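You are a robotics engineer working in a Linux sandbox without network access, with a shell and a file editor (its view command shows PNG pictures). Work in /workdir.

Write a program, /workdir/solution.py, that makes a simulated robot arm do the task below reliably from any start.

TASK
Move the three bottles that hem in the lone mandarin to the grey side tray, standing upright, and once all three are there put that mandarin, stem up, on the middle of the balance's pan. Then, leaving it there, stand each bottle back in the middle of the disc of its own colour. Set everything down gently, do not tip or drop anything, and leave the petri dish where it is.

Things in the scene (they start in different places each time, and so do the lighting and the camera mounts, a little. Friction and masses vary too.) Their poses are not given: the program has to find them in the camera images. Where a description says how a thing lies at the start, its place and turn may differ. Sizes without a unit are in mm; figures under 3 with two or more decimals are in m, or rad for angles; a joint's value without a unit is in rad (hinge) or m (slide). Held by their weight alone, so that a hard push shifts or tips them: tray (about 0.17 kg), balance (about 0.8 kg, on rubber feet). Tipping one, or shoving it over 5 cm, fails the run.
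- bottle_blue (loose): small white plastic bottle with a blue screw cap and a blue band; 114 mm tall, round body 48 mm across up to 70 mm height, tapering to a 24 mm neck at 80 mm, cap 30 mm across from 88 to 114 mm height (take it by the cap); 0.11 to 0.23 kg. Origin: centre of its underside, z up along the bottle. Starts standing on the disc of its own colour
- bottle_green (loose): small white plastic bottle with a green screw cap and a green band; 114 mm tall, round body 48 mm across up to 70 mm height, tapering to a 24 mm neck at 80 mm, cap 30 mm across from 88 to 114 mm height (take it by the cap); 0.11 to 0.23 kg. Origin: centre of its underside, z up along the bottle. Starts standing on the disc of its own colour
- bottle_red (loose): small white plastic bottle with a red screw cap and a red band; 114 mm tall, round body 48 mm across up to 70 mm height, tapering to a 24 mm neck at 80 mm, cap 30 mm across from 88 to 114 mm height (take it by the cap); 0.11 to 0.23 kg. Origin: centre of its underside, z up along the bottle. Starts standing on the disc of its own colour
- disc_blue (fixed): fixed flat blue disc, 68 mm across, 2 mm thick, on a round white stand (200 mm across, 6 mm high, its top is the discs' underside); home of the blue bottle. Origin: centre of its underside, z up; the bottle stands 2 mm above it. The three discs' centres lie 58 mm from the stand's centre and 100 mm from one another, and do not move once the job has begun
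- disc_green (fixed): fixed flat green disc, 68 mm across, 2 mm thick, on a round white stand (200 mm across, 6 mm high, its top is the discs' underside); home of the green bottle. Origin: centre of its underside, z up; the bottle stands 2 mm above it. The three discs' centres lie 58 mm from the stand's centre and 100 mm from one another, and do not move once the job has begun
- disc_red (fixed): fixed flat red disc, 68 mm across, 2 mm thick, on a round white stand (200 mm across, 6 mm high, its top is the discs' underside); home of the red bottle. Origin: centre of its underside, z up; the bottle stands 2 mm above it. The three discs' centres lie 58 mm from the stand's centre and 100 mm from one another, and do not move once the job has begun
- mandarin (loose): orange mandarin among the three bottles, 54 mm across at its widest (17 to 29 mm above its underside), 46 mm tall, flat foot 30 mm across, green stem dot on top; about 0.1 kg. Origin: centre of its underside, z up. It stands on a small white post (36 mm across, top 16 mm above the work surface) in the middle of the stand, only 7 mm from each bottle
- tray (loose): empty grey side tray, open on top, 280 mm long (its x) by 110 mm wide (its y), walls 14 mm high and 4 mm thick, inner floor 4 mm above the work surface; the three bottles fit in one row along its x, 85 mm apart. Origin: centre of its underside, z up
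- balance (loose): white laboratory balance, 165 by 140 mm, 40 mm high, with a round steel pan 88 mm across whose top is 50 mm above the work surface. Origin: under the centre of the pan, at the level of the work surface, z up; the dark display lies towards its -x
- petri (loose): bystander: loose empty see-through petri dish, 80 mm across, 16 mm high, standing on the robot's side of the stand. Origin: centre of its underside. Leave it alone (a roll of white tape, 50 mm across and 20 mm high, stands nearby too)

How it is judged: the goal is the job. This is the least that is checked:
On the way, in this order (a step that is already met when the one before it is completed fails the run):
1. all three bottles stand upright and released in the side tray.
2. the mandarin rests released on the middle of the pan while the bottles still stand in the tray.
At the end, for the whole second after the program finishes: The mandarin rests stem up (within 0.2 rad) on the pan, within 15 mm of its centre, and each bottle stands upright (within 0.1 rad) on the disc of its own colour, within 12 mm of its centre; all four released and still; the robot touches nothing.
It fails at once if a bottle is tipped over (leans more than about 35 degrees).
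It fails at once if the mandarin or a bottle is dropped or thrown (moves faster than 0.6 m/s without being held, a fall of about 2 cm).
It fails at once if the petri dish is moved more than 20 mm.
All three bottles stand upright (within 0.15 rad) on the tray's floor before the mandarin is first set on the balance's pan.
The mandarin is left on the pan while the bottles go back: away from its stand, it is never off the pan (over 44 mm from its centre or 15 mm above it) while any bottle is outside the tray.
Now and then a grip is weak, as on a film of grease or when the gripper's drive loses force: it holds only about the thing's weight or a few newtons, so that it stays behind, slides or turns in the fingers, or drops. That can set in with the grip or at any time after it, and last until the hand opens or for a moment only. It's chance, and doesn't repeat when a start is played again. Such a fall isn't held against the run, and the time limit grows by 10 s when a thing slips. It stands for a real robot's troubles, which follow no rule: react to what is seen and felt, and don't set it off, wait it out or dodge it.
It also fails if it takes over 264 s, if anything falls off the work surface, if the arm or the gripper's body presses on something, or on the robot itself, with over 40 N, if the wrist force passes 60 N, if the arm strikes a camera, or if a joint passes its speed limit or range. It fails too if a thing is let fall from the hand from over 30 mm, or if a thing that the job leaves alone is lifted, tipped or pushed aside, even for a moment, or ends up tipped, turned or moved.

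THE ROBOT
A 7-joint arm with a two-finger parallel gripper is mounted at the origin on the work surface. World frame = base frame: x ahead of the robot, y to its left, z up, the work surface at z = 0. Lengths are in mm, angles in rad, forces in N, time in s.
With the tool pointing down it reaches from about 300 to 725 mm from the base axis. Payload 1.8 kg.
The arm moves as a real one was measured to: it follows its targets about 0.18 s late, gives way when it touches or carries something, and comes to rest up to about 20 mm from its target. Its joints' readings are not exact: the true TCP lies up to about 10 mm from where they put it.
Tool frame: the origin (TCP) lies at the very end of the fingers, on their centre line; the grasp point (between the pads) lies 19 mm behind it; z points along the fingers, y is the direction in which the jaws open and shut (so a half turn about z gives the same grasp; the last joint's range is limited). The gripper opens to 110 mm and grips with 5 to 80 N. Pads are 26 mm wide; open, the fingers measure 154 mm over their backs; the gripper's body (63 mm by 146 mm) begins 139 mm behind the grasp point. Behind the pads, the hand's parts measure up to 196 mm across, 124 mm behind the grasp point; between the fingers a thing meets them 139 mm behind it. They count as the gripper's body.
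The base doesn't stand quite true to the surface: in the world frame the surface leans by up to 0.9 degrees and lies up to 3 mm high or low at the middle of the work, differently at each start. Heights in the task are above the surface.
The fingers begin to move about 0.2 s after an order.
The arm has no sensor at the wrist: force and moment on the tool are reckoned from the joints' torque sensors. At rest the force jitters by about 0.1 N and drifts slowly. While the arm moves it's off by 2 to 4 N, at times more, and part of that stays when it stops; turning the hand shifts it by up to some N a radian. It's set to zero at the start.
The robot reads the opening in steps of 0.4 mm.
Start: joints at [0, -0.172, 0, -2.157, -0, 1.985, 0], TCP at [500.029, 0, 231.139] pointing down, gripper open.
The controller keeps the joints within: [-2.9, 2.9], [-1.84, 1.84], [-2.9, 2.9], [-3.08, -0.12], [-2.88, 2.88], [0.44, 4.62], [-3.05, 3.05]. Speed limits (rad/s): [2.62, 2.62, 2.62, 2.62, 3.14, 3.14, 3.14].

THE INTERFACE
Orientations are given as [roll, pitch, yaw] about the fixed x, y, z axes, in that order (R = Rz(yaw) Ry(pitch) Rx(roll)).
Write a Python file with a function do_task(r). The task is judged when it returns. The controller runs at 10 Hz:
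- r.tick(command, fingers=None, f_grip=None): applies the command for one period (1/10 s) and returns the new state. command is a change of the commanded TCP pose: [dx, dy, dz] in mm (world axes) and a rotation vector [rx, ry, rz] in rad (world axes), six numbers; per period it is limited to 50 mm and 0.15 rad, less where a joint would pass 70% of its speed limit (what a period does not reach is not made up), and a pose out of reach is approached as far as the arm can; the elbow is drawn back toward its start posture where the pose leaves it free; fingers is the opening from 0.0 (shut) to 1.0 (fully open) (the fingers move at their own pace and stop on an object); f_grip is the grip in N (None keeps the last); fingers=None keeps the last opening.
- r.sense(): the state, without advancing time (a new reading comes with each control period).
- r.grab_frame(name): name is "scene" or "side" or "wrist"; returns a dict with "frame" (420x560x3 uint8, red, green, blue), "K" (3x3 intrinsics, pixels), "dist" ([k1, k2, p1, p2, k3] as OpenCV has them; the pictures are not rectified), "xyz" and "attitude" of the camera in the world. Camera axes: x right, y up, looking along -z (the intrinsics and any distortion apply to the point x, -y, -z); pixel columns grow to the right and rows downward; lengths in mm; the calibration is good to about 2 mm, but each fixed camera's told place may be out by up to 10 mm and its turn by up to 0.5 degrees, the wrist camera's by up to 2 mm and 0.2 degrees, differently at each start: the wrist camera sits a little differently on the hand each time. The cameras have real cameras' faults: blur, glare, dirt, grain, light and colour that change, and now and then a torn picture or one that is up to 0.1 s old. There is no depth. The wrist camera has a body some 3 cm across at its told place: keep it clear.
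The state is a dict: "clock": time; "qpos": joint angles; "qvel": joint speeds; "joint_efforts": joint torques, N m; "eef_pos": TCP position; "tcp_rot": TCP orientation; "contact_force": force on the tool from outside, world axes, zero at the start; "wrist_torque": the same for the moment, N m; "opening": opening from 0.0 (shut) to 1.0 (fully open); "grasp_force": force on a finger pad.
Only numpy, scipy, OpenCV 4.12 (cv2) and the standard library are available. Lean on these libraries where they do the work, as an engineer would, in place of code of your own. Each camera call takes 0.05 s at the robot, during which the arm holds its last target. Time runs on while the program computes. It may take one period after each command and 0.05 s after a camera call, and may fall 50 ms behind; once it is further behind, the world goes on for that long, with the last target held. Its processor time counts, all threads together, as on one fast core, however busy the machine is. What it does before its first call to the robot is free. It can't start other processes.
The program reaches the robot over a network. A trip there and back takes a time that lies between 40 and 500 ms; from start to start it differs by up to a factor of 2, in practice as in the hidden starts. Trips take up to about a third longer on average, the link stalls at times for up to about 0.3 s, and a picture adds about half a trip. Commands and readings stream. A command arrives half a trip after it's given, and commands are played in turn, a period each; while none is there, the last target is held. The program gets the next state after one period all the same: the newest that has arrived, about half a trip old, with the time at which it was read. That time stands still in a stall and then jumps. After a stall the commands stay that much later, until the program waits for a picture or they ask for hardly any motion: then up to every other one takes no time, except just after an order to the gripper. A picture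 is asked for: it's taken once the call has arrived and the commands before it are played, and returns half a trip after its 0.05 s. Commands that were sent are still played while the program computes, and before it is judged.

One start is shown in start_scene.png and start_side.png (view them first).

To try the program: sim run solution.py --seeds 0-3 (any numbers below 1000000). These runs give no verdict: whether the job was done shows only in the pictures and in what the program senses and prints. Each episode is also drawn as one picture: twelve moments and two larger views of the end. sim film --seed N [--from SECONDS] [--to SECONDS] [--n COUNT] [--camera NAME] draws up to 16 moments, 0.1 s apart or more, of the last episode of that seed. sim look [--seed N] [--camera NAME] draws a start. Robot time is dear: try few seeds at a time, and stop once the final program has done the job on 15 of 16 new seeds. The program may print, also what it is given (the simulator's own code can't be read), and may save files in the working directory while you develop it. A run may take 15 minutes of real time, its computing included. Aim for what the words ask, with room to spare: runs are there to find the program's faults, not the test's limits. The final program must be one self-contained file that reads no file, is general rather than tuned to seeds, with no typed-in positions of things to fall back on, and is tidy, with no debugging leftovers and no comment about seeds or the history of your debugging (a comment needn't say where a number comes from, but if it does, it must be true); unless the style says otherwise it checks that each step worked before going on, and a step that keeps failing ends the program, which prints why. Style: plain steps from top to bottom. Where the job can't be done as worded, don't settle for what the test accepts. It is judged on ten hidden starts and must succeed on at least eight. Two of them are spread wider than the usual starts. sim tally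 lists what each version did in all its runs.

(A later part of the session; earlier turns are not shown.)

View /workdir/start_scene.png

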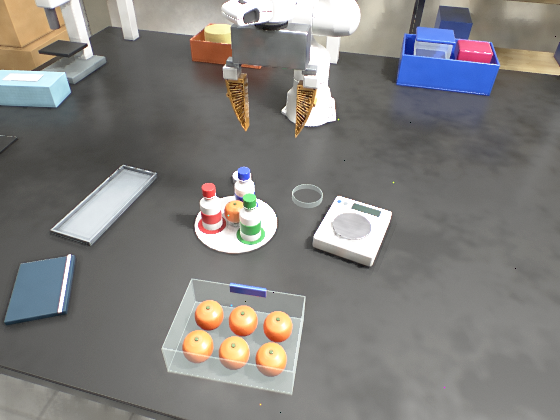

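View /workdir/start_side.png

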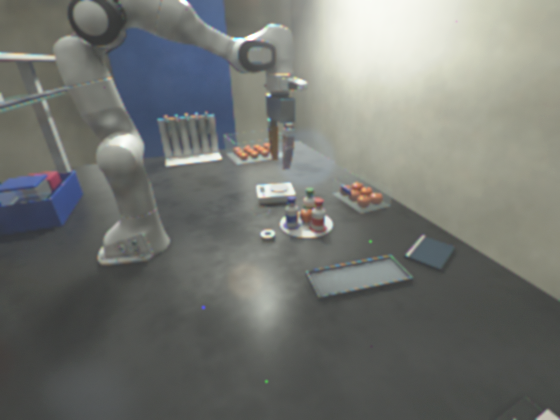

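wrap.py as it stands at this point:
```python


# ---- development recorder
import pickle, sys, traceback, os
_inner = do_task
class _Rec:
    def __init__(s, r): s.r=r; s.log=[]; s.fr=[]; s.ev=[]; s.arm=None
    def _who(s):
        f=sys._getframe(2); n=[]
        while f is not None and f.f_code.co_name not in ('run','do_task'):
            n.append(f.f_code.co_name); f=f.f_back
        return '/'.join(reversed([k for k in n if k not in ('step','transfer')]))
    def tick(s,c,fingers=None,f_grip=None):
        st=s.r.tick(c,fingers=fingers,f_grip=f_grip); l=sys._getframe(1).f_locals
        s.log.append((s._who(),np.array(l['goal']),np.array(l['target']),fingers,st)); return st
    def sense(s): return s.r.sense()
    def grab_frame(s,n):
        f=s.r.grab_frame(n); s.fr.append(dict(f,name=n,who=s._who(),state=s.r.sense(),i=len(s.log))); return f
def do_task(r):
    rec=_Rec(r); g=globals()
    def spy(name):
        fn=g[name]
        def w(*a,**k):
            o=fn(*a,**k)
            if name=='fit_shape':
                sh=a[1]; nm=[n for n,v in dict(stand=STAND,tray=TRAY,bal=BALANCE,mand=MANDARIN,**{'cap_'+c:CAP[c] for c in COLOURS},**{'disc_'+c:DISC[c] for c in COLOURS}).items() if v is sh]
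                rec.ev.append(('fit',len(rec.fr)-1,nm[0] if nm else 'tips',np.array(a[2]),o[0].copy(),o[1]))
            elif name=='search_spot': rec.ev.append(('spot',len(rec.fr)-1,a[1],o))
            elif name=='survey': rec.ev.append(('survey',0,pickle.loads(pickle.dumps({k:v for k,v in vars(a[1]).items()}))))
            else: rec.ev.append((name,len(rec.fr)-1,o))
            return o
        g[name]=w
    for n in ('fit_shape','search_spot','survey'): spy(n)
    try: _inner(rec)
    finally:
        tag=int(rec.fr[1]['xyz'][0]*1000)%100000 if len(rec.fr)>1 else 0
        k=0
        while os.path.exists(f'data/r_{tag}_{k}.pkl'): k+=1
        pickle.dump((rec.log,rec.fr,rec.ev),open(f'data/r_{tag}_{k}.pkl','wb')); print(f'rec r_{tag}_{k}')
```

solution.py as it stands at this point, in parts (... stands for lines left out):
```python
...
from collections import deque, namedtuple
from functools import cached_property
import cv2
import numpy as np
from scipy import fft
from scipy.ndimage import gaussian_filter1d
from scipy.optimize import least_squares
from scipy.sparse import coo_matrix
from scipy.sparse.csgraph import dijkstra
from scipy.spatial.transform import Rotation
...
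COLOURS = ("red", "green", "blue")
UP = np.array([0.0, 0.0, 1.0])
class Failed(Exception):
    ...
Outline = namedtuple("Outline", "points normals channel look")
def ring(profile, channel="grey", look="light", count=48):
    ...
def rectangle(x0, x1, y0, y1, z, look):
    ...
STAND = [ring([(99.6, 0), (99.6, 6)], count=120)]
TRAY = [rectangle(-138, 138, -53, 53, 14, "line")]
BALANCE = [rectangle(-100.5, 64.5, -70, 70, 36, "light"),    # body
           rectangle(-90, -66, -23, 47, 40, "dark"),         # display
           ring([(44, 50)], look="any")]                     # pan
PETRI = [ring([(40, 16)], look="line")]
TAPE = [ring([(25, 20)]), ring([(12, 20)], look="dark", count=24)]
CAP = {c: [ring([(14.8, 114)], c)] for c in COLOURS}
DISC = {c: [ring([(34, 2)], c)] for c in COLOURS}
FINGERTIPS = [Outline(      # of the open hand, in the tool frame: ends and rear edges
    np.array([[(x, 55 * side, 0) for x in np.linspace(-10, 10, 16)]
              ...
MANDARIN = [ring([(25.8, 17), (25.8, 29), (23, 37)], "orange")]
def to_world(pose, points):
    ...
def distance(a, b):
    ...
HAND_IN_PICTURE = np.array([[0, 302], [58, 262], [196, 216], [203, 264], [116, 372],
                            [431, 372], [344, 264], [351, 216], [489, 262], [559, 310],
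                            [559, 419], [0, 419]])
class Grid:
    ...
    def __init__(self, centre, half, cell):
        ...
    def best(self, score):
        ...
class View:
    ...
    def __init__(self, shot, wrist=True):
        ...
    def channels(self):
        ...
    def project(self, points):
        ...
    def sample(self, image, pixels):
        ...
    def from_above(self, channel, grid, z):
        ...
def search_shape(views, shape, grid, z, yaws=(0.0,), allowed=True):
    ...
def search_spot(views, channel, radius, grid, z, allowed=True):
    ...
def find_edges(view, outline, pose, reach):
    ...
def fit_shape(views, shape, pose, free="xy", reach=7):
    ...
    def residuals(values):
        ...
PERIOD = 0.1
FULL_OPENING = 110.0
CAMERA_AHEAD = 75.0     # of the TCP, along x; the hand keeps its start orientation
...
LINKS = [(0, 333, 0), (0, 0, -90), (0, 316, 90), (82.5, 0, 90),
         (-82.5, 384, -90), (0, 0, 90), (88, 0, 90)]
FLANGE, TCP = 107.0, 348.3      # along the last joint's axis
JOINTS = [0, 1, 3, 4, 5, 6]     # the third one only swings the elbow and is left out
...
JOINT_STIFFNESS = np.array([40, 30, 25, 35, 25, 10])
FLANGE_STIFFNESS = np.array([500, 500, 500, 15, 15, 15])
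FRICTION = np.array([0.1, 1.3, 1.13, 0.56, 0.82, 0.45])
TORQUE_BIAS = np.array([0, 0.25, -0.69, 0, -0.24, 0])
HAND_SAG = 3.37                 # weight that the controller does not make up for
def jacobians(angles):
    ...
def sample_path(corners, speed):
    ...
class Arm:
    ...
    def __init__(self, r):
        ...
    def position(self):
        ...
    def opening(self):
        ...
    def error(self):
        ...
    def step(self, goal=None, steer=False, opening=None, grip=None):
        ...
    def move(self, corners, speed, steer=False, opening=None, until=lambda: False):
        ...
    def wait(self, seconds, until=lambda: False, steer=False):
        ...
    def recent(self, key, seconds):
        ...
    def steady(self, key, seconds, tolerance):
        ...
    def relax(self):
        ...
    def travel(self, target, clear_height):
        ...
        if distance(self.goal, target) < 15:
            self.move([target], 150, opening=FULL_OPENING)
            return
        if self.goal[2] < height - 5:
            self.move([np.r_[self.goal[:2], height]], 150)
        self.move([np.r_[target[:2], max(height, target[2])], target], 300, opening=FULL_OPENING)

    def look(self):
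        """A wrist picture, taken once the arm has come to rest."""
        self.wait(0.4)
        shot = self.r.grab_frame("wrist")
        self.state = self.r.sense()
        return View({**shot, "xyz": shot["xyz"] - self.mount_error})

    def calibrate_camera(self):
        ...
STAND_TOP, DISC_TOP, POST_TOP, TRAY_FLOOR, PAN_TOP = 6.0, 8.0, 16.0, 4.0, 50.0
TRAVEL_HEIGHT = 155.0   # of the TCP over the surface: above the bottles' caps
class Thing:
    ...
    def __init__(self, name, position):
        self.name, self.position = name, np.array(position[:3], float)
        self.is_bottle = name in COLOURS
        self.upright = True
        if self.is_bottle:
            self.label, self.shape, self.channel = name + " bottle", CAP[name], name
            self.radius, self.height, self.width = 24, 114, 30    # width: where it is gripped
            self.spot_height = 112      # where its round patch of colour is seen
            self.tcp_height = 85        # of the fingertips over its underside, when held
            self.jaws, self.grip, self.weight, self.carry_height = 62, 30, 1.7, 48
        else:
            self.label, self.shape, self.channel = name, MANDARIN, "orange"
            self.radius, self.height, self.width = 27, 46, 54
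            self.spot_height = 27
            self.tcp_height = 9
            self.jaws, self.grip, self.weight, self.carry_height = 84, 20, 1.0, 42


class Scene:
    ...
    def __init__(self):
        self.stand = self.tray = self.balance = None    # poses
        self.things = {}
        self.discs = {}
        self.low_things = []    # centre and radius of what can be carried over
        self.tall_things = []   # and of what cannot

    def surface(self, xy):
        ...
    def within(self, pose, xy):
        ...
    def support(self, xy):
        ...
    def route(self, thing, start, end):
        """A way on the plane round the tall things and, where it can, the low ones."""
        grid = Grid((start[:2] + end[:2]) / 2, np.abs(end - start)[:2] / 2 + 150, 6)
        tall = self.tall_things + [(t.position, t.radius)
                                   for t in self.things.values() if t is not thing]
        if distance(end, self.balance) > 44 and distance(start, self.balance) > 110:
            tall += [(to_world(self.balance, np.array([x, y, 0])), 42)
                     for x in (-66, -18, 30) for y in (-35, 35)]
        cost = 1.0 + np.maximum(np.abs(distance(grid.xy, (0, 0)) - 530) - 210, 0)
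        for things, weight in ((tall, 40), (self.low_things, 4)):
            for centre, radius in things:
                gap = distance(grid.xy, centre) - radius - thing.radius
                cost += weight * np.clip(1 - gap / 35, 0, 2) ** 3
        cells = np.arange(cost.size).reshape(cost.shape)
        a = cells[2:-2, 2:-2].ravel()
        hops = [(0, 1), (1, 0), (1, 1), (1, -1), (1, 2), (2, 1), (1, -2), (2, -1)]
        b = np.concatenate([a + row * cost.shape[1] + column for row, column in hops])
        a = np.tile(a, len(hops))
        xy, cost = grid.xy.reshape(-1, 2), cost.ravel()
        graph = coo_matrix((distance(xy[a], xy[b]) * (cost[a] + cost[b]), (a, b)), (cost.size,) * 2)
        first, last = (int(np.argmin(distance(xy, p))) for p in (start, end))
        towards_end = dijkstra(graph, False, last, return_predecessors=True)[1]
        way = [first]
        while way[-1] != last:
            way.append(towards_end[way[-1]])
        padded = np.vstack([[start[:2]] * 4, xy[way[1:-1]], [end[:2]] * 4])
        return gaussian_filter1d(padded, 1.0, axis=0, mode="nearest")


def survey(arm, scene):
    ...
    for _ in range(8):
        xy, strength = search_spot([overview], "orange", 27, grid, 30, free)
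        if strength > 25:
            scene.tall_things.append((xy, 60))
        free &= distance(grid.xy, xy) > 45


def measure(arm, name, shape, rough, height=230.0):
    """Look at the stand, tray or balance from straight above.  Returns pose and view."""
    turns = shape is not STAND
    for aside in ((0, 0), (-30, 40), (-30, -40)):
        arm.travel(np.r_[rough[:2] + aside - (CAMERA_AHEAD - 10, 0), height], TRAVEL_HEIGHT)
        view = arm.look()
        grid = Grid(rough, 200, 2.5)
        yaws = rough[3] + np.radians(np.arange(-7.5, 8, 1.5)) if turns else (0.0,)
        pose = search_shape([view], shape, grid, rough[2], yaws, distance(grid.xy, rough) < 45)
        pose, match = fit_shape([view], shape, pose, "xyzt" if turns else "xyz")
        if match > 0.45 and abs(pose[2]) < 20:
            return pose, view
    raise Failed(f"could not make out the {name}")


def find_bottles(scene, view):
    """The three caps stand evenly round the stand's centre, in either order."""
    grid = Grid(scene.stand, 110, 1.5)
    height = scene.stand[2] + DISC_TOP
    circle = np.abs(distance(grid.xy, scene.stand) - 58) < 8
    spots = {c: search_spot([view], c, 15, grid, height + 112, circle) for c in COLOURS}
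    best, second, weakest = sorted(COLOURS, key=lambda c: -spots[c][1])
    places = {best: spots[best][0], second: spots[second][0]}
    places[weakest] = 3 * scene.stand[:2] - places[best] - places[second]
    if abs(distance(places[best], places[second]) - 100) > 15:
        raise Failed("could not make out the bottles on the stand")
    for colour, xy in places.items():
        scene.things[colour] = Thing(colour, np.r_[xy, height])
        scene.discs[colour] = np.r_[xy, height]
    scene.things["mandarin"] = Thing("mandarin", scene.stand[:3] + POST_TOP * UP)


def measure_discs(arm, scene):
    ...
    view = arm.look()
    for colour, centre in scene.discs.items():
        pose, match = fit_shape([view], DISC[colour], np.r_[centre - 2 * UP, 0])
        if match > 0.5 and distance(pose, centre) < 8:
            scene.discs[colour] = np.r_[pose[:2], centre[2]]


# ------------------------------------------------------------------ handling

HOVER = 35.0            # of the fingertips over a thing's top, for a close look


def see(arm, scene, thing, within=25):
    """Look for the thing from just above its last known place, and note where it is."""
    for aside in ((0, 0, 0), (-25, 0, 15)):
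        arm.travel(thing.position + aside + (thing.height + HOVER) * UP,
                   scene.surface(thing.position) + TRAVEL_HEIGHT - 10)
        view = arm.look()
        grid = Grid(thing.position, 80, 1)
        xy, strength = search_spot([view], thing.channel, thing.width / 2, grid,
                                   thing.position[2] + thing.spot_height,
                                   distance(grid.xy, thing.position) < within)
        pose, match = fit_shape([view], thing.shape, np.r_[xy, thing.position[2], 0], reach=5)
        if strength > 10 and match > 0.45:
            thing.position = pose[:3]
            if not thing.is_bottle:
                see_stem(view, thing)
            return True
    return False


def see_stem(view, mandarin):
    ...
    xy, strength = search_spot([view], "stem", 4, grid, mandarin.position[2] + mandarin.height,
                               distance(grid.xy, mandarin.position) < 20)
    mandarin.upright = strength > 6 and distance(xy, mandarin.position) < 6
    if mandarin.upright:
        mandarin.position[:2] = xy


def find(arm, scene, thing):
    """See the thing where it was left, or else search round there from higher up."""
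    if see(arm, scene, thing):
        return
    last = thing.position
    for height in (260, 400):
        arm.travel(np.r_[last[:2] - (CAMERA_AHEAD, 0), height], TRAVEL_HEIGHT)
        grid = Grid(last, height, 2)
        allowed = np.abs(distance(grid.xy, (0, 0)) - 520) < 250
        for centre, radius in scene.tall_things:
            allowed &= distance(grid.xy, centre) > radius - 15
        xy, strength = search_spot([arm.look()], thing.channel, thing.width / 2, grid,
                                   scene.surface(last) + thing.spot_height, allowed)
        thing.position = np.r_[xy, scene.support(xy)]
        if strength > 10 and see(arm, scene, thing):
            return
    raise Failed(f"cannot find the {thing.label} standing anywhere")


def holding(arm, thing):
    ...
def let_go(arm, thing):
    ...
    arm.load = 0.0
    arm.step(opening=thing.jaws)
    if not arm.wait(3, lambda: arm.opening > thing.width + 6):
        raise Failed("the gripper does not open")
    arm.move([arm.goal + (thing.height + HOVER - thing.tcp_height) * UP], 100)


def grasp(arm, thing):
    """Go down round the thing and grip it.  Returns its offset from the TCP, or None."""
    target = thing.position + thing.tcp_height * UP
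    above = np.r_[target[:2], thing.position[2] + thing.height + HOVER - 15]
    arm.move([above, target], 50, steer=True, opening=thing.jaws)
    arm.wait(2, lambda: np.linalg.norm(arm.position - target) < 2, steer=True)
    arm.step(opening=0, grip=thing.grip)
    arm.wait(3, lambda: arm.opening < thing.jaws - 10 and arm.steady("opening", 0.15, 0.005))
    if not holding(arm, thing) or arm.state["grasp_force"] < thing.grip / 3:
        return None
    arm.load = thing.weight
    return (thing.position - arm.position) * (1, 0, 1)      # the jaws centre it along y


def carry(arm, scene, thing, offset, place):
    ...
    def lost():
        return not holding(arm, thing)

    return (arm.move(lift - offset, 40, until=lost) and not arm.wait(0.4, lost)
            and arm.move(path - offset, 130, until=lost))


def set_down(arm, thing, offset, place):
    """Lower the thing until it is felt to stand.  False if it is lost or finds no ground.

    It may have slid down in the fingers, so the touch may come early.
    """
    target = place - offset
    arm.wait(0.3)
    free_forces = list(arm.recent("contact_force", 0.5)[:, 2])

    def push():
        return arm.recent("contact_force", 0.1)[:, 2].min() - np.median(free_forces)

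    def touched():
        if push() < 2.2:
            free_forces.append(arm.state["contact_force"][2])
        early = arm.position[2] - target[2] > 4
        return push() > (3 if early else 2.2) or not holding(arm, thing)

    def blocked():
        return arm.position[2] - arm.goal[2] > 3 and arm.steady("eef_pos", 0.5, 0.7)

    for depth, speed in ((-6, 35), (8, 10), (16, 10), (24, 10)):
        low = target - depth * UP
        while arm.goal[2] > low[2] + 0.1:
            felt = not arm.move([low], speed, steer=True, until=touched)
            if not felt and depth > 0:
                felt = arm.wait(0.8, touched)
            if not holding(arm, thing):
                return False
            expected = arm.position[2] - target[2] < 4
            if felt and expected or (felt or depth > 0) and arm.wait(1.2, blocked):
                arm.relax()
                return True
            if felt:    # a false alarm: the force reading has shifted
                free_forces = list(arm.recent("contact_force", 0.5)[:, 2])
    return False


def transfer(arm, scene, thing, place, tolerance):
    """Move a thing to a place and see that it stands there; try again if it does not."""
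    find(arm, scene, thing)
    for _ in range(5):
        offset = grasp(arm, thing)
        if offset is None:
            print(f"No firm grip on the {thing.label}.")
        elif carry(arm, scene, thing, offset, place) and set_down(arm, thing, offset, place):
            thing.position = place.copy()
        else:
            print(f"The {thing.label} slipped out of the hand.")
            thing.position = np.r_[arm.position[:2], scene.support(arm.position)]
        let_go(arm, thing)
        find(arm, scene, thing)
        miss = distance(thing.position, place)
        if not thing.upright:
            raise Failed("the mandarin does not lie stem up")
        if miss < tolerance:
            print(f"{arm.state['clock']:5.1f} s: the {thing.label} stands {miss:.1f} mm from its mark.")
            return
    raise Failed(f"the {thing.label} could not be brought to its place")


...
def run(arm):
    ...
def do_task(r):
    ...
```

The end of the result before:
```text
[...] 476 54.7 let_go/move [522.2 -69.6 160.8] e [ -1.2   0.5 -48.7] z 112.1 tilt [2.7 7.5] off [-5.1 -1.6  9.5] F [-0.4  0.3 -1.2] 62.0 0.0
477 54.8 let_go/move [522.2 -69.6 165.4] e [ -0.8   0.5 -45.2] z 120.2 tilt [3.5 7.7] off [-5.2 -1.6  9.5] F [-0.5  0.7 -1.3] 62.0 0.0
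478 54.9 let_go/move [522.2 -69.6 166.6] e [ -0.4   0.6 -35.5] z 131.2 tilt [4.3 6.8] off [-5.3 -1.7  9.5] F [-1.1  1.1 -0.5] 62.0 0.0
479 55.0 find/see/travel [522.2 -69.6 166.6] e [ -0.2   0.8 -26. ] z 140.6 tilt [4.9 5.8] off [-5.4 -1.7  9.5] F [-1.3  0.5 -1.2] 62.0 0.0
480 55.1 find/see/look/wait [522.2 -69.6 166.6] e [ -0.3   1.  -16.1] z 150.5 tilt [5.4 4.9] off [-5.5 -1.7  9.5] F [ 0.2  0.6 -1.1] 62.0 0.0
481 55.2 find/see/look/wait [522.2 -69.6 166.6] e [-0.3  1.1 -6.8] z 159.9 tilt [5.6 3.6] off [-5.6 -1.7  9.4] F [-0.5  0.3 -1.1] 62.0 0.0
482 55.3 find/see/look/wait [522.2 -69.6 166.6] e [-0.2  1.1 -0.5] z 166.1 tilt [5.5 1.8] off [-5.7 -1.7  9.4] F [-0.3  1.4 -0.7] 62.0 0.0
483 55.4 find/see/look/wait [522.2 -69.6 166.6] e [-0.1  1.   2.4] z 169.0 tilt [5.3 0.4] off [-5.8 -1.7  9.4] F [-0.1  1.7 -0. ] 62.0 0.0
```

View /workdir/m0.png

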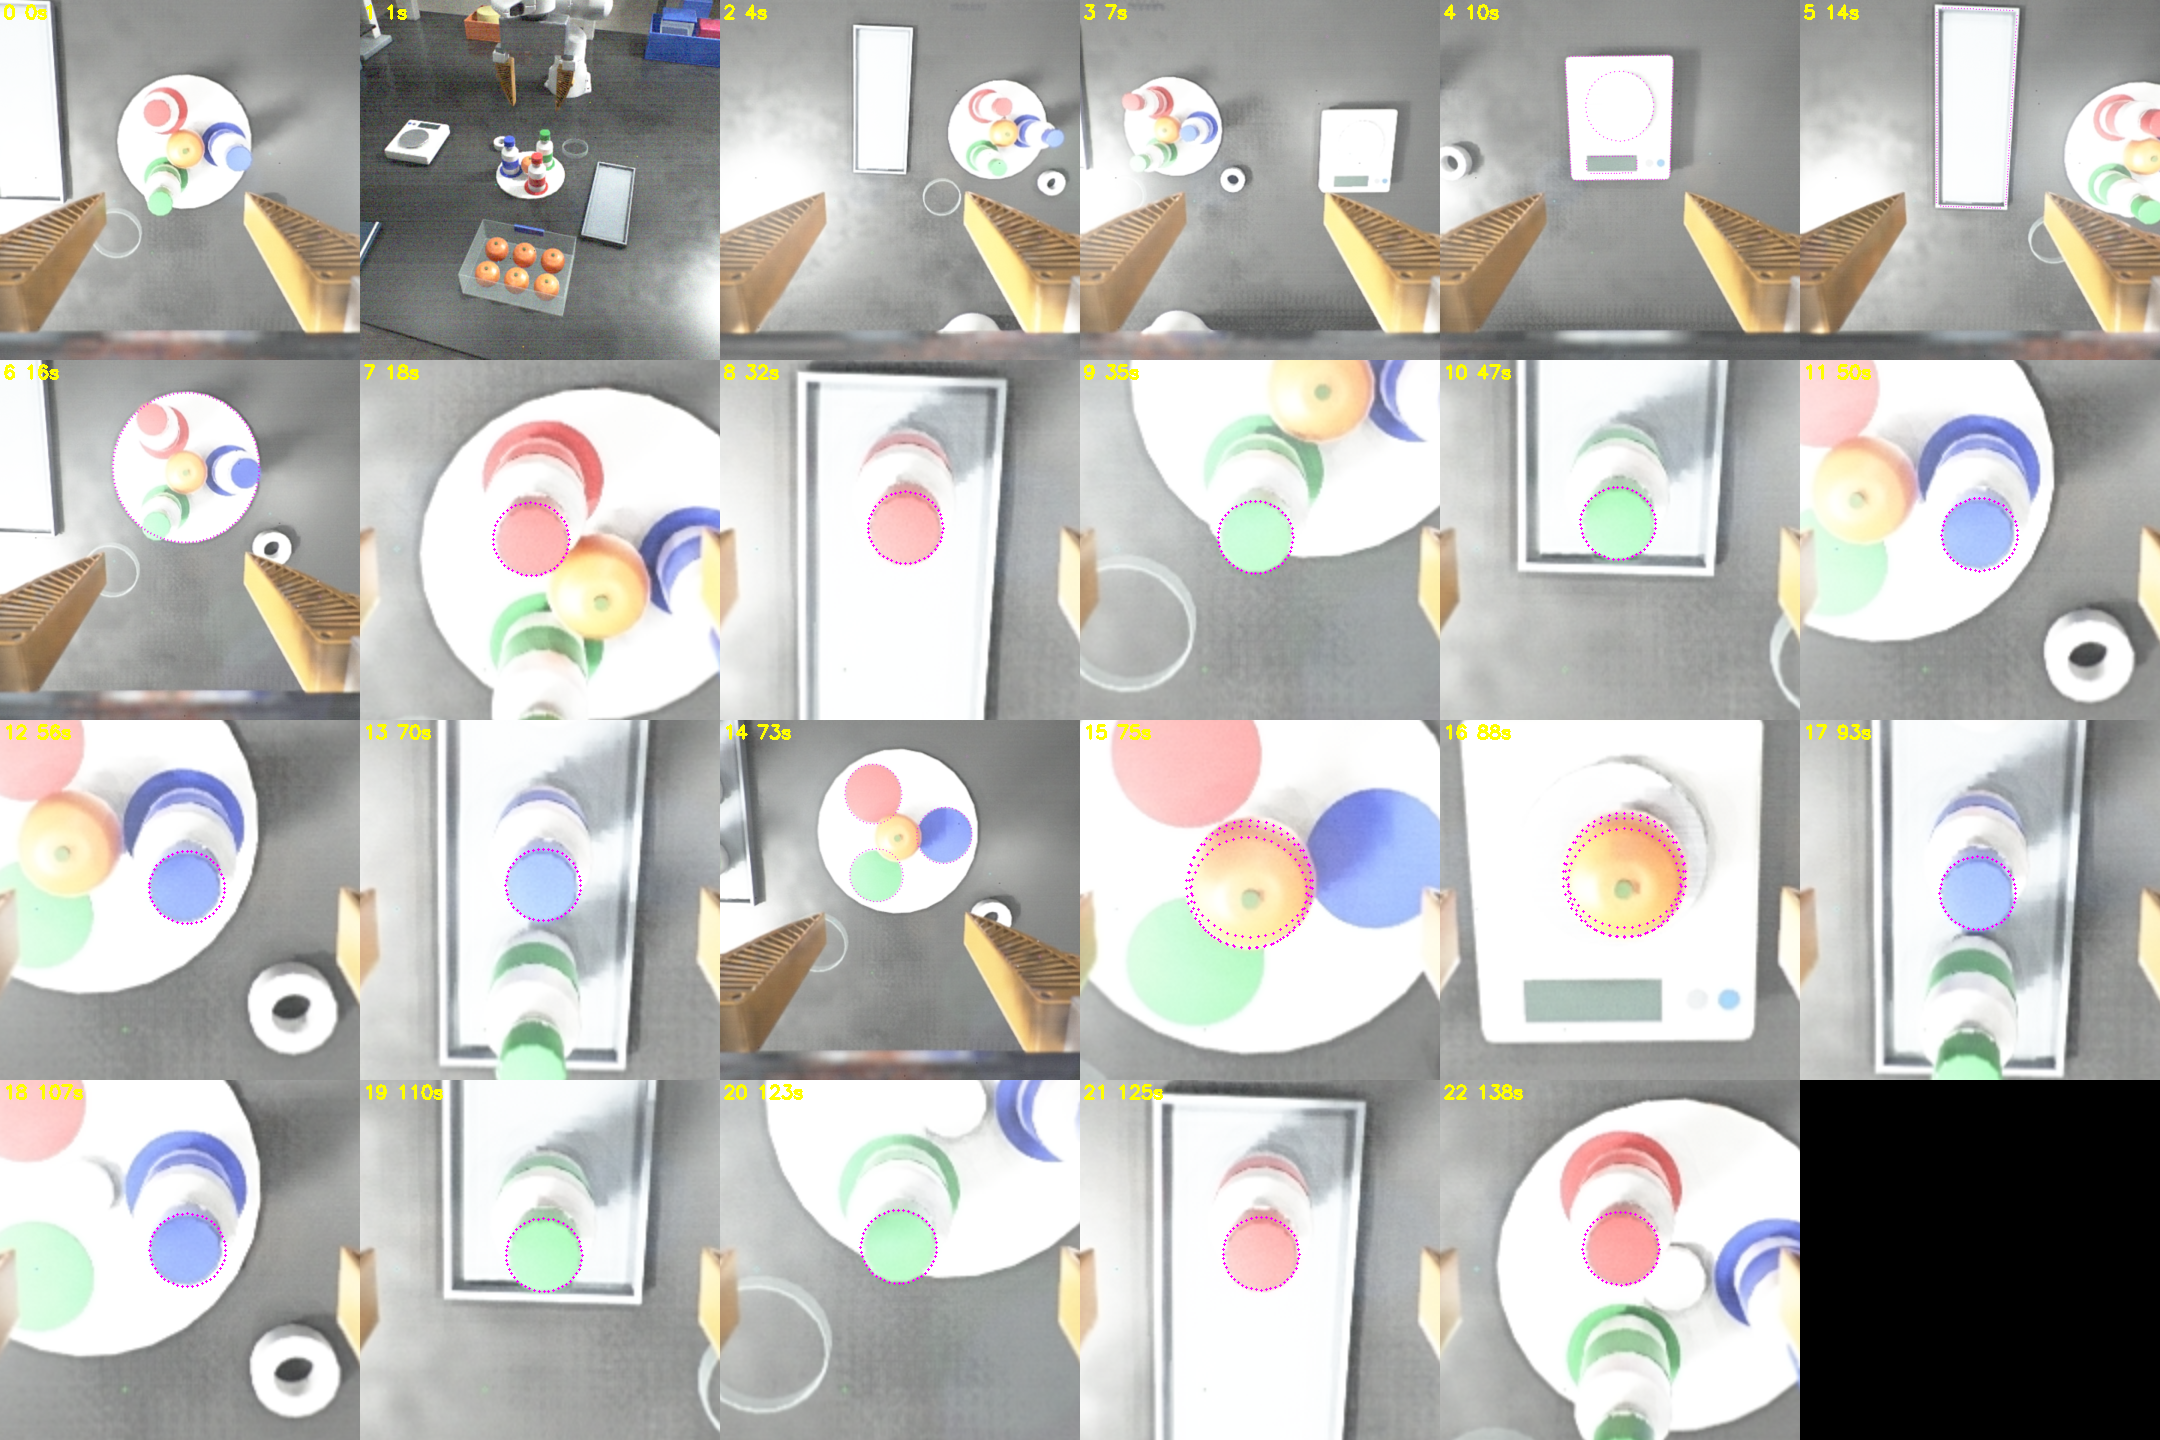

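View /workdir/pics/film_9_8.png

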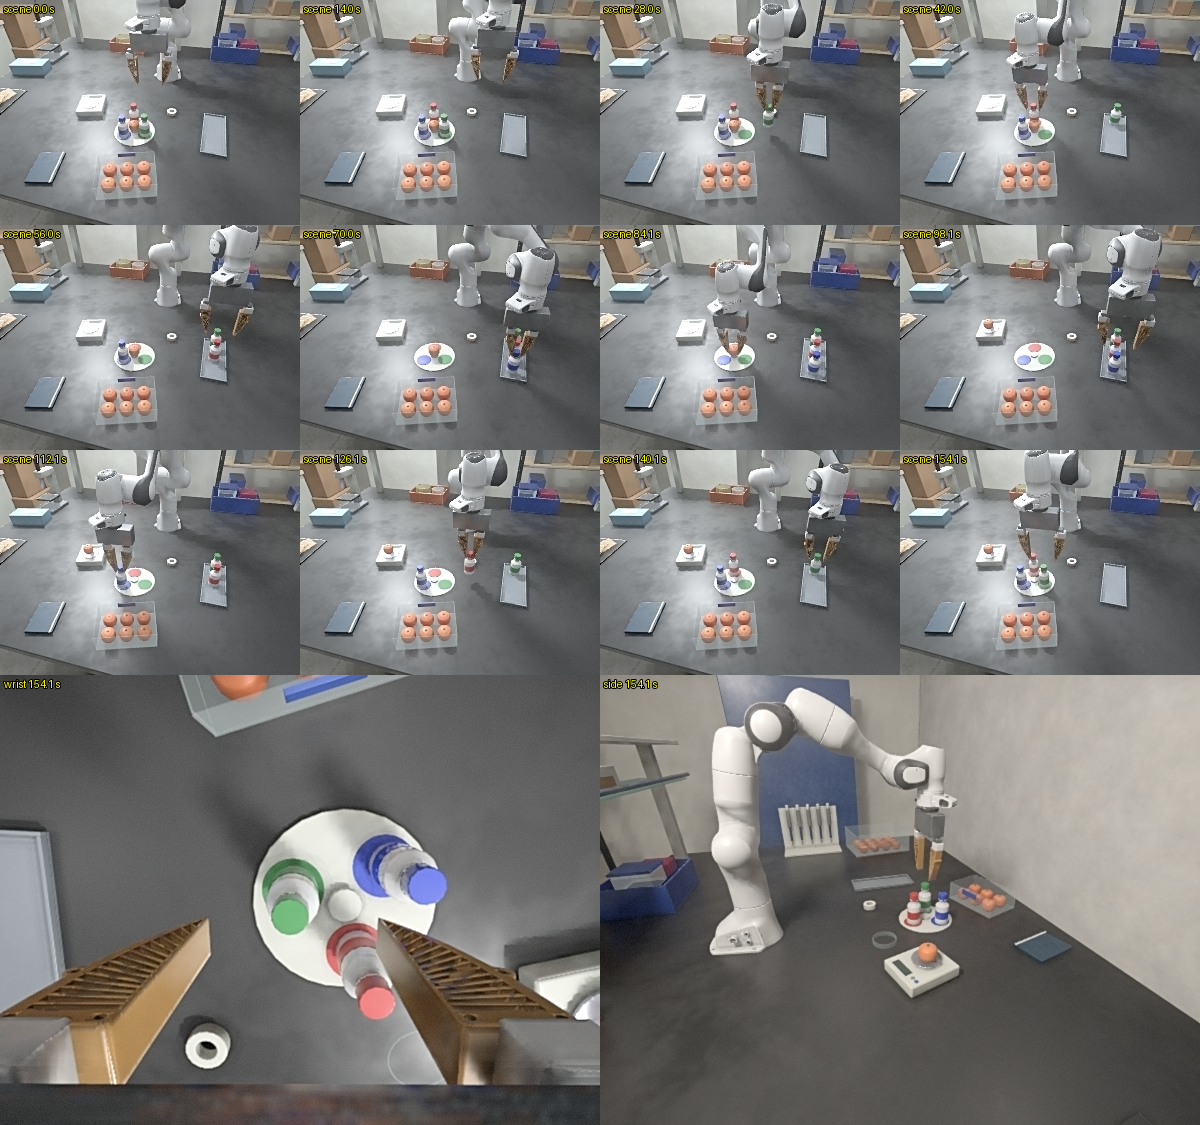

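```bash
cd /workdir; cp solution.py v2.py; python3 - <<'E'
s=open('solution.py').read()
def rep(a,b):
    global s
    assert s.count(a)==1,a
    s=s.replace(a,b)
def between(a,b,new):
    global s
    i=s.index(a);j=s.index(b,i) if b else len(s);s=s[:i]+new+s[j:]
between('    def look(self)','        shot = self','''    def look(self, settle=0.6):
        """A wrist picture, taken once the arm has come to rest."""
        self.wait(settle)
''')
between('def measure(arm','def find_bottles','''def look_down_on(arm, place, height):
    """A picture from straight above a place, with the TCP at the given height."""
    arm.travel(np.r_[place[:2] + (10 - CAMERA_AHEAD, 0), height], TRAVEL_HEIGHT)
    return arm.look()


def measure(arm, name, shape, rough):
    """The pose of the stand, tray or balance, once two close pictures agree on it."""
    turns = shape is not STAND
    yaws = rough[3] + np.radians(np.arange(-7.5, 8, 1.5)) if turns else (0.0,)
    grid = Grid(rough, 200, 2.5)
    poses = []
    for aside in ((0, 0), (0, 0), (-30, 40), (-30, -40)):
        view = look_down_on(arm, rough[:2] + aside, 230 if turns else 200)
        pose = search_shape([view], shape, grid, rough[2], yaws, distance(grid.xy, rough) < 45)
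        pose, match = fit_shape([view], shape, pose, "xyzt" if turns else "xyz")
        if match > 0.45 and abs(pose[2]) < 22:
            for earlier in poses:
                if distance(pose, earlier) < 3 and abs(pose[2] - earlier[2]) < 4:
                    return (pose + earlier) / 2
            poses.append(pose)
    raise Failed(f"could not make out the {name}")


''')
between('def find_bottles','# ------------------------------------------------------------------ handling','''def find_bottles(arm, scene):
    """The caps stand evenly round the stand's centre, so the two clearest give the third."""
    grid = Grid(scene.stand, 110, 1.5)
    height = scene.stand[2] + DISC_TOP
    circle = np.abs(distance(grid.xy, scene.stand) - 58) < 8
    for aside in ((0, 0), (-30, 40), (-30, -40)):
        view = look_down_on(arm, scene.stand[:2] + aside, 200)
        spots = {c: search_spot([view], c, 15, grid, height + 114, circle) for c in COLOURS}
        best, second, weakest = sorted(COLOURS, key=lambda c: -spots[c][1])
        places = {best: spots[best][0], second: spots[second][0]}
        places[weakest] = 3 * scene.stand[:2] - places[best] - places[second]
        if spots[second][1] > 10 and abs(distance(places[best], places[second]) - 100) < 10:
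            return [Thing(colour, np.r_[xy, height]) for colour, xy in places.items()]
    raise Failed("could not make out the bottles on the stand")


def measure_discs(arm, scene, homes):
    """The middle of each bare disc, or else the place its bottle was taken from."""
    view = look_down_on(arm, scene.stand, scene.stand[2] + TRAVEL_HEIGHT)
    discs = {}
    for colour, home in homes.items():
        pose, match = fit_shape([view], DISC[colour], np.r_[home - 2 * UP, 0])
        clear = match > 0.5 and distance(pose, home) < 8
        discs[colour] = np.r_[pose[:2], home[2]] if clear else home
    return discs


def tray_slots(scene):
    """Three places in a row, farthest from the stand first; closed up if reach is short."""
    centre = scene.tray[:3] + TRAY_FLOOR * UP
    along = to_world(scene.tray, np.array([1.0, 0, 0])) - scene.tray[:3]
    along *= np.copysign(1, along @ centre)
    squeeze = np.clip(distance(centre + 85 * along, (0, 0)) - 720, 0, 45)
    slots = [centre + x * along for x in np.linspace(-85 - squeeze / 4, 85 - squeeze, 3)]
    return sorted(slots, key=lambda slot: -distance(slot, scene.stand))


''')
rep("self.spot_height = 112 ","self.spot_height = 114 ")
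rep("        self.things = {}\n        self.discs = {}\n","        self.bottles, self.mandarin = [], None\n")
rep("for t in self.things.values() if t is not thing]","for t in [*self.bottles, self.mandarin] if t is not thing]")
between('def see(arm','def find(arm','''def spot(view, thing, within):
    """Where the picture shows the thing, near its last known place; None if it does not."""
    grid = Grid(thing.position, within + 45, 1)
    xy, strength = search_spot([view], thing.channel, thing.width / 2, grid,
                               thing.position[2] + thing.spot_height,
                               distance(grid.xy, thing.position) < within)
    pose, match = fit_shape([view], thing.shape, np.r_[xy, thing.position[2], 0], reach=5)
    return pose[:2] if strength > 10 and match > 0.5 else None


def spot_stem(view, position):
    """Where the stem of a mandarin standing at position is, and whether it shows clearly."""
    grid = Grid(position, 35, 0.5)
    xy, strength = search_spot([view], "stem", 4, grid, position[2] + 46,
                               distance(grid.xy, position) < 20)
    return xy, strength > 6


def see(arm, scene, thing):
    """Look at the thing from just above, until it is seen where it is expected."""
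    asides = iter(((-25, 0, 15), (-10, 25, 15), None))
    aside = (0, 0, 0)
    for _ in range(5):
        arm.travel(thing.position + aside + (thing.height + HOVER) * UP,
                   scene.surface(thing.position) + TRAVEL_HEIGHT - 10)
        view = arm.look()
        xy = spot(view, thing, within=30)
        if xy is None:
            aside = next(asides)
            if aside is None:
                break
            continue
        if not thing.is_bottle:
            stem, clear = spot_stem(view, np.r_[xy, thing.position[2]])
            thing.upright = clear and distance(stem, xy) < 6
            xy = stem if thing.upright else xy      # it marks the centre better than the rim
        expected, thing.position = thing.position, np.r_[xy, scene.support(xy)]
        if np.linalg.norm(thing.position - expected) < 4:
            return True
    return False


''')
between('def grasp(arm','def set_down','''def firm(arm, thing):
    return holding(arm, thing) and arm.state["grasp_force"] > thing.grip / 2


def grasp(arm, thing):
    """Go down round the thing and grip it.  Returns its offset from the TCP, or None."""
    target = thing.position + thing.tcp_height * UP
    above = np.r_[target[:2], thing.position[2] + thing.height + HOVER - 15]
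    free_force = arm.state["contact_force"][2]
    if arm.move([above, target], 40, steer=True, opening=thing.jaws,
                until=lambda: arm.state["contact_force"][2] - free_force > 8):
        arm.wait(2, lambda: np.linalg.norm(arm.position - target) < 1.5, steer=True)
    if np.linalg.norm(arm.position - target) > 5:
        arm.relax()
        return None
    for opening in np.arange(thing.jaws, thing.width - 8, -7):
        arm.step(opening=opening, grip=thing.grip)
    arm.step(opening=0)
    arm.wait(2, lambda: firm(arm, thing) and arm.steady("opening", 0.15, 0.005))
    if not firm(arm, thing):
        return None
    return (thing.position - arm.position) * (1, 0, 1)      # the jaws centre it along y


def seat(arm, thing, offset, settle):
    """The pixel at which the wrist camera sees the held thing's cap or stem."""
    view = arm.look(settle)
    position = arm.position + offset
    top = position[2] + thing.height
    if thing.is_bottle:
        grid = Grid(position, 40, 0.5)
        xy, _ = search_spot([view], thing.channel, 14, grid, top, distance(grid.xy, position) < 15)
    else:
        xy, _ = spot_stem(view, position)
    return view.project(np.r_[xy, top])


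def lift(arm, scene, thing, offset):
    """Lift the thing straight up, and see that it sits in the fingers as it did."""
    before = seat(arm, thing, offset, settle=0)
    start = arm.goal + offset
    top = np.r_[start[:2], max(scene.surface(start) + thing.carry_height, start[2] + 22)]
    away = (start - scene.mandarin.position) * (1, 1, 0)
    beside_mandarin = thing.is_bottle and np.linalg.norm(away) < 70
    away *= 7 / np.linalg.norm(away) if beside_mandarin else 0
    arm.load = thing.weight
    arm.move(np.array([start + 5 * UP, start + 18 * UP + away, top + away]) - offset, 30,
             until=lambda: not holding(arm, thing))
    after = seat(arm, thing, offset, settle=0.4)
    return firm(arm, thing) and np.linalg.norm(after - before) < 4


def carry(arm, scene, thing, offset, place):
    """Bring the lifted thing over a place, low down in case it slips.  False if it does."""
    start = arm.goal + offset
    way = scene.route(thing, start, place)
    heights = np.array([scene.surface(xy) for xy in way]) + thing.carry_height
    for end in (start, place + 22 * UP):
        heights = np.maximum(heights, end[2] - 0.6 * np.maximum(distance(way, end) - 125, 0))
    return arm.move(np.c_[way, heights] - offset, 110, until=lambda: not holding(arm, thing))


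''')
rep("((-6, 35), (8, 10), (16, 10), (24, 10))","((-10, 30), (8, 10), (16, 10), (24, 10))")
between('def transfer(',None,'''def pick_and_place(arm, scene, thing, place):
    """One try.  Returns what went wrong, or None; the hand is still to be opened."""
    offset = grasp(arm, thing)
    if offset is None:
        return "got no firm grip on it"
    if not lift(arm, scene, thing, offset):
        if holding(arm, thing):
            set_down(arm, thing, offset, np.r_[(arm.goal + offset)[:2], thing.position[2]])
        return "it slipped while being lifted"
    if not (carry(arm, scene, thing, offset, place) and set_down(arm, thing, offset, place)):
        thing.position = np.r_[arm.position[:2], scene.support(arm.position)]
        return "it slipped on the way"
    thing.position = place.copy()
    return None


def transfer(arm, scene, thing, place, tolerance):
    """Move a thing to a place and see that it stands there; try again if it does not."""
    find(arm, scene, thing)
    for _ in range(5):
        trouble = pick_and_place(arm, scene, thing, place)
        let_go(arm, thing)
        find(arm, scene, thing)
        miss = distance(thing.position, place)
        if trouble is None and not thing.upright:
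            trouble = "its stem is not up"
        if trouble is None and miss > tolerance:
            trouble = f"it stands {miss:.0f} mm off"
        report = trouble or f"set down {miss:.1f} mm from its mark"
        print(f"{arm.state['clock']:5.1f} s  {thing.label}: {report}")
        if trouble is None:
            return
    raise Failed(f"the {thing.label} could not be brought to its place: {trouble}")


def move_bottles(arm, scene, moves, tolerance):
    """Move bottles to their places in turn, then see that all of them still stand there."""
    for bottle, place in moves:
        transfer(arm, scene, bottle, place, tolerance)
    middle = np.mean([place for _, place in moves], axis=0)
    view = look_down_on(arm, middle - (20, 0, 0), middle[2] + 230)
    for bottle, place in moves:
        if spot(view, bottle, within=10) is None:
            find(arm, scene, bottle)
            if distance(bottle.position, place) > tolerance:
                transfer(arm, scene, bottle, place, tolerance)


# ------------------------------------------------------------------ the job

def run(arm):
    scene = Scene()

    # 1. Find everything, then measure it from close by.
    arm.calibrate_camera()
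    survey(arm, scene)
    scene.balance = measure(arm, "balance", BALANCE, scene.balance)
    scene.tray = measure(arm, "tray", TRAY, scene.tray)
    scene.stand = measure(arm, "stand", STAND, scene.stand)
    scene.bottles = sorted(find_bottles(arm, scene), key=lambda b: distance(b.position, scene.tray))
    scene.mandarin = Thing("mandarin", scene.stand[:3] + POST_TOP * UP)
    homes = {bottle.name: bottle.position.copy() for bottle in scene.bottles}

    # 2. The bottles to the tray: the nearest one first, to the farthest slot.
    move_bottles(arm, scene, list(zip(scene.bottles, tray_slots(scene))), tolerance=12)

    # 3. The mandarin to the middle of the pan.
    discs = measure_discs(arm, scene, homes)
    transfer(arm, scene, scene.mandarin, scene.balance[:3] + PAN_TOP * UP, tolerance=7)

    # 4. Each bottle back to the middle of its disc.
    move_bottles(arm, scene, [(b, discs[b.name]) for b in reversed(scene.bottles)], tolerance=6)


def do_task(r):
    try:
        run(Arm(r))
        print("The job is done.")
    except Failed as reason:
        print(f"Stopped: {reason}.")
''')
open('solution.py','w').write(s)
w=open('wrap.py').read().replace("'survey'): spy","'survey','seat'): spy").replace("('step','transfer')","('step','transfer','move_bottles','pick_and_place','w')")
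open('wrap.py','w').write(w)
# fault injection: let go of the load in mid-carry, once for each of several carries
inj=w.replace('''        st=s.r.tick(''','''        who=s._who()
        s.n=getattr(s,'n',0)+1 if who=='carry/move' else 0
        if s.n==1: s.c=getattr(s,'c',0)+1; s.at=int(np.random.default_rng().integers(6,22))
        if getattr(s,'c',0) in (2,5,8) and s.n==s.at: s.drop=3; s.w=s.r.sense()['opening']; print('INJECT',s.r.sense()['clock'])
        if getattr(s,'drop',0): s.drop-=1; fingers=s.w+0.045 if s.drop else 0.0
        st=s.r.tick(''')
open('wrap_inj.py','w').write(inj)
E
sed -i "s/    S=\[l\[4\]/    st=[e[2] for e in ev if e[0]=='seat'];print('seat',np.array([st[i+1]-st[i] for i in range(0,len(st)-1,2)]).tolist() and [list(map(float,np.round(st[i+1]-st[i],1))) for i in range(0,len(st)-1,2)])\n&/" sm.py
cat solution.py wrap_inj.py > dev_inj.py; time sim run dev_inj.py --seeds 17,10,23
```

```text
seed 17: ran (88.05 s, 0.42 s of it while the program computed)
  peaks (forces smoothed over 0.04 s; joint_speed as a share of its limit): {'wrist_N': 3.63, 'joint_speed': 0.31}
  printed:
     43.4 s  green bottle: set down 2.0 mm from its mark
    INJECT 57.55
    Stopped: cannot find the blue bottle standing anywhere.
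    rec r_73246_0
seed 10: ran (228.01 s, 0.47 s of it while the program computed)
  peaks (forces smoothed over 0.04 s; joint_speed as a share of its limit): {'wrist_N': 4.75, 'joint_speed': 0.28}
  printed:
     48.3 s  blue bottle: set down 2.0 mm from its mark
    INJECT 62.8667
     70.9 s  red bottle: it slipped on the way
     87.6 s  red bottle: set down 1.9 mm from its mark
    112.1 s  green bottle: set down 1.8 mm from its mark
    INJECT 132.1667
    141.8 s  mandarin: it slipped on the way
    159.1 s  mandarin: set down 1.3 mm from its mark
    182.7 s  green bottle: set down 3.5 mm from its mark
    INJECT 195.0667
    Stopped: cannot find the red bottle standing anywhere.
    rec r_71261_0
seed 23: ran (176.6 s, 0.47 s of it while the program computed)
  peaks (forces smoothed over 0.04 s; joint_speed as a share of its limit): {'wrist_N': 13.86, 'joint_speed': 0.26}
  printed:
     48.6 s  red bottle: set down 1.1 mm from its mark
    INJECT 61.7667
     69.1 s  green bottle: it slipped on the way
     86.6 s  green bottle: set down 1.3 mm from its mark
    111.3 s  blue bottle: set down 0.8 mm from its mark
    INJECT 129.7917
    148.0 s  mandarin: it slipped on the way
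    155.3 s  mandarin: got no firm grip on it
    160.4 s  mandarin: got no firm grip on it
    167.7 s  mandarin: got no firm grip on it
    175.0 s  mandarin: got no firm grip on it
    Stopped: the mandarin could not be brought to its place: got no firm grip on it.
    rec r_60998_0
seed 10 drawn, picture: /workdir/pics/film_12_10.png
seed 17 drawn, picture: /workdir/pics/film_12_17.png
seed 23 drawn, picture: /workdir/pics/film_12_23.png
3 run

real	6m3.380s
user	0m0.052s
sys	0m0.024s
```

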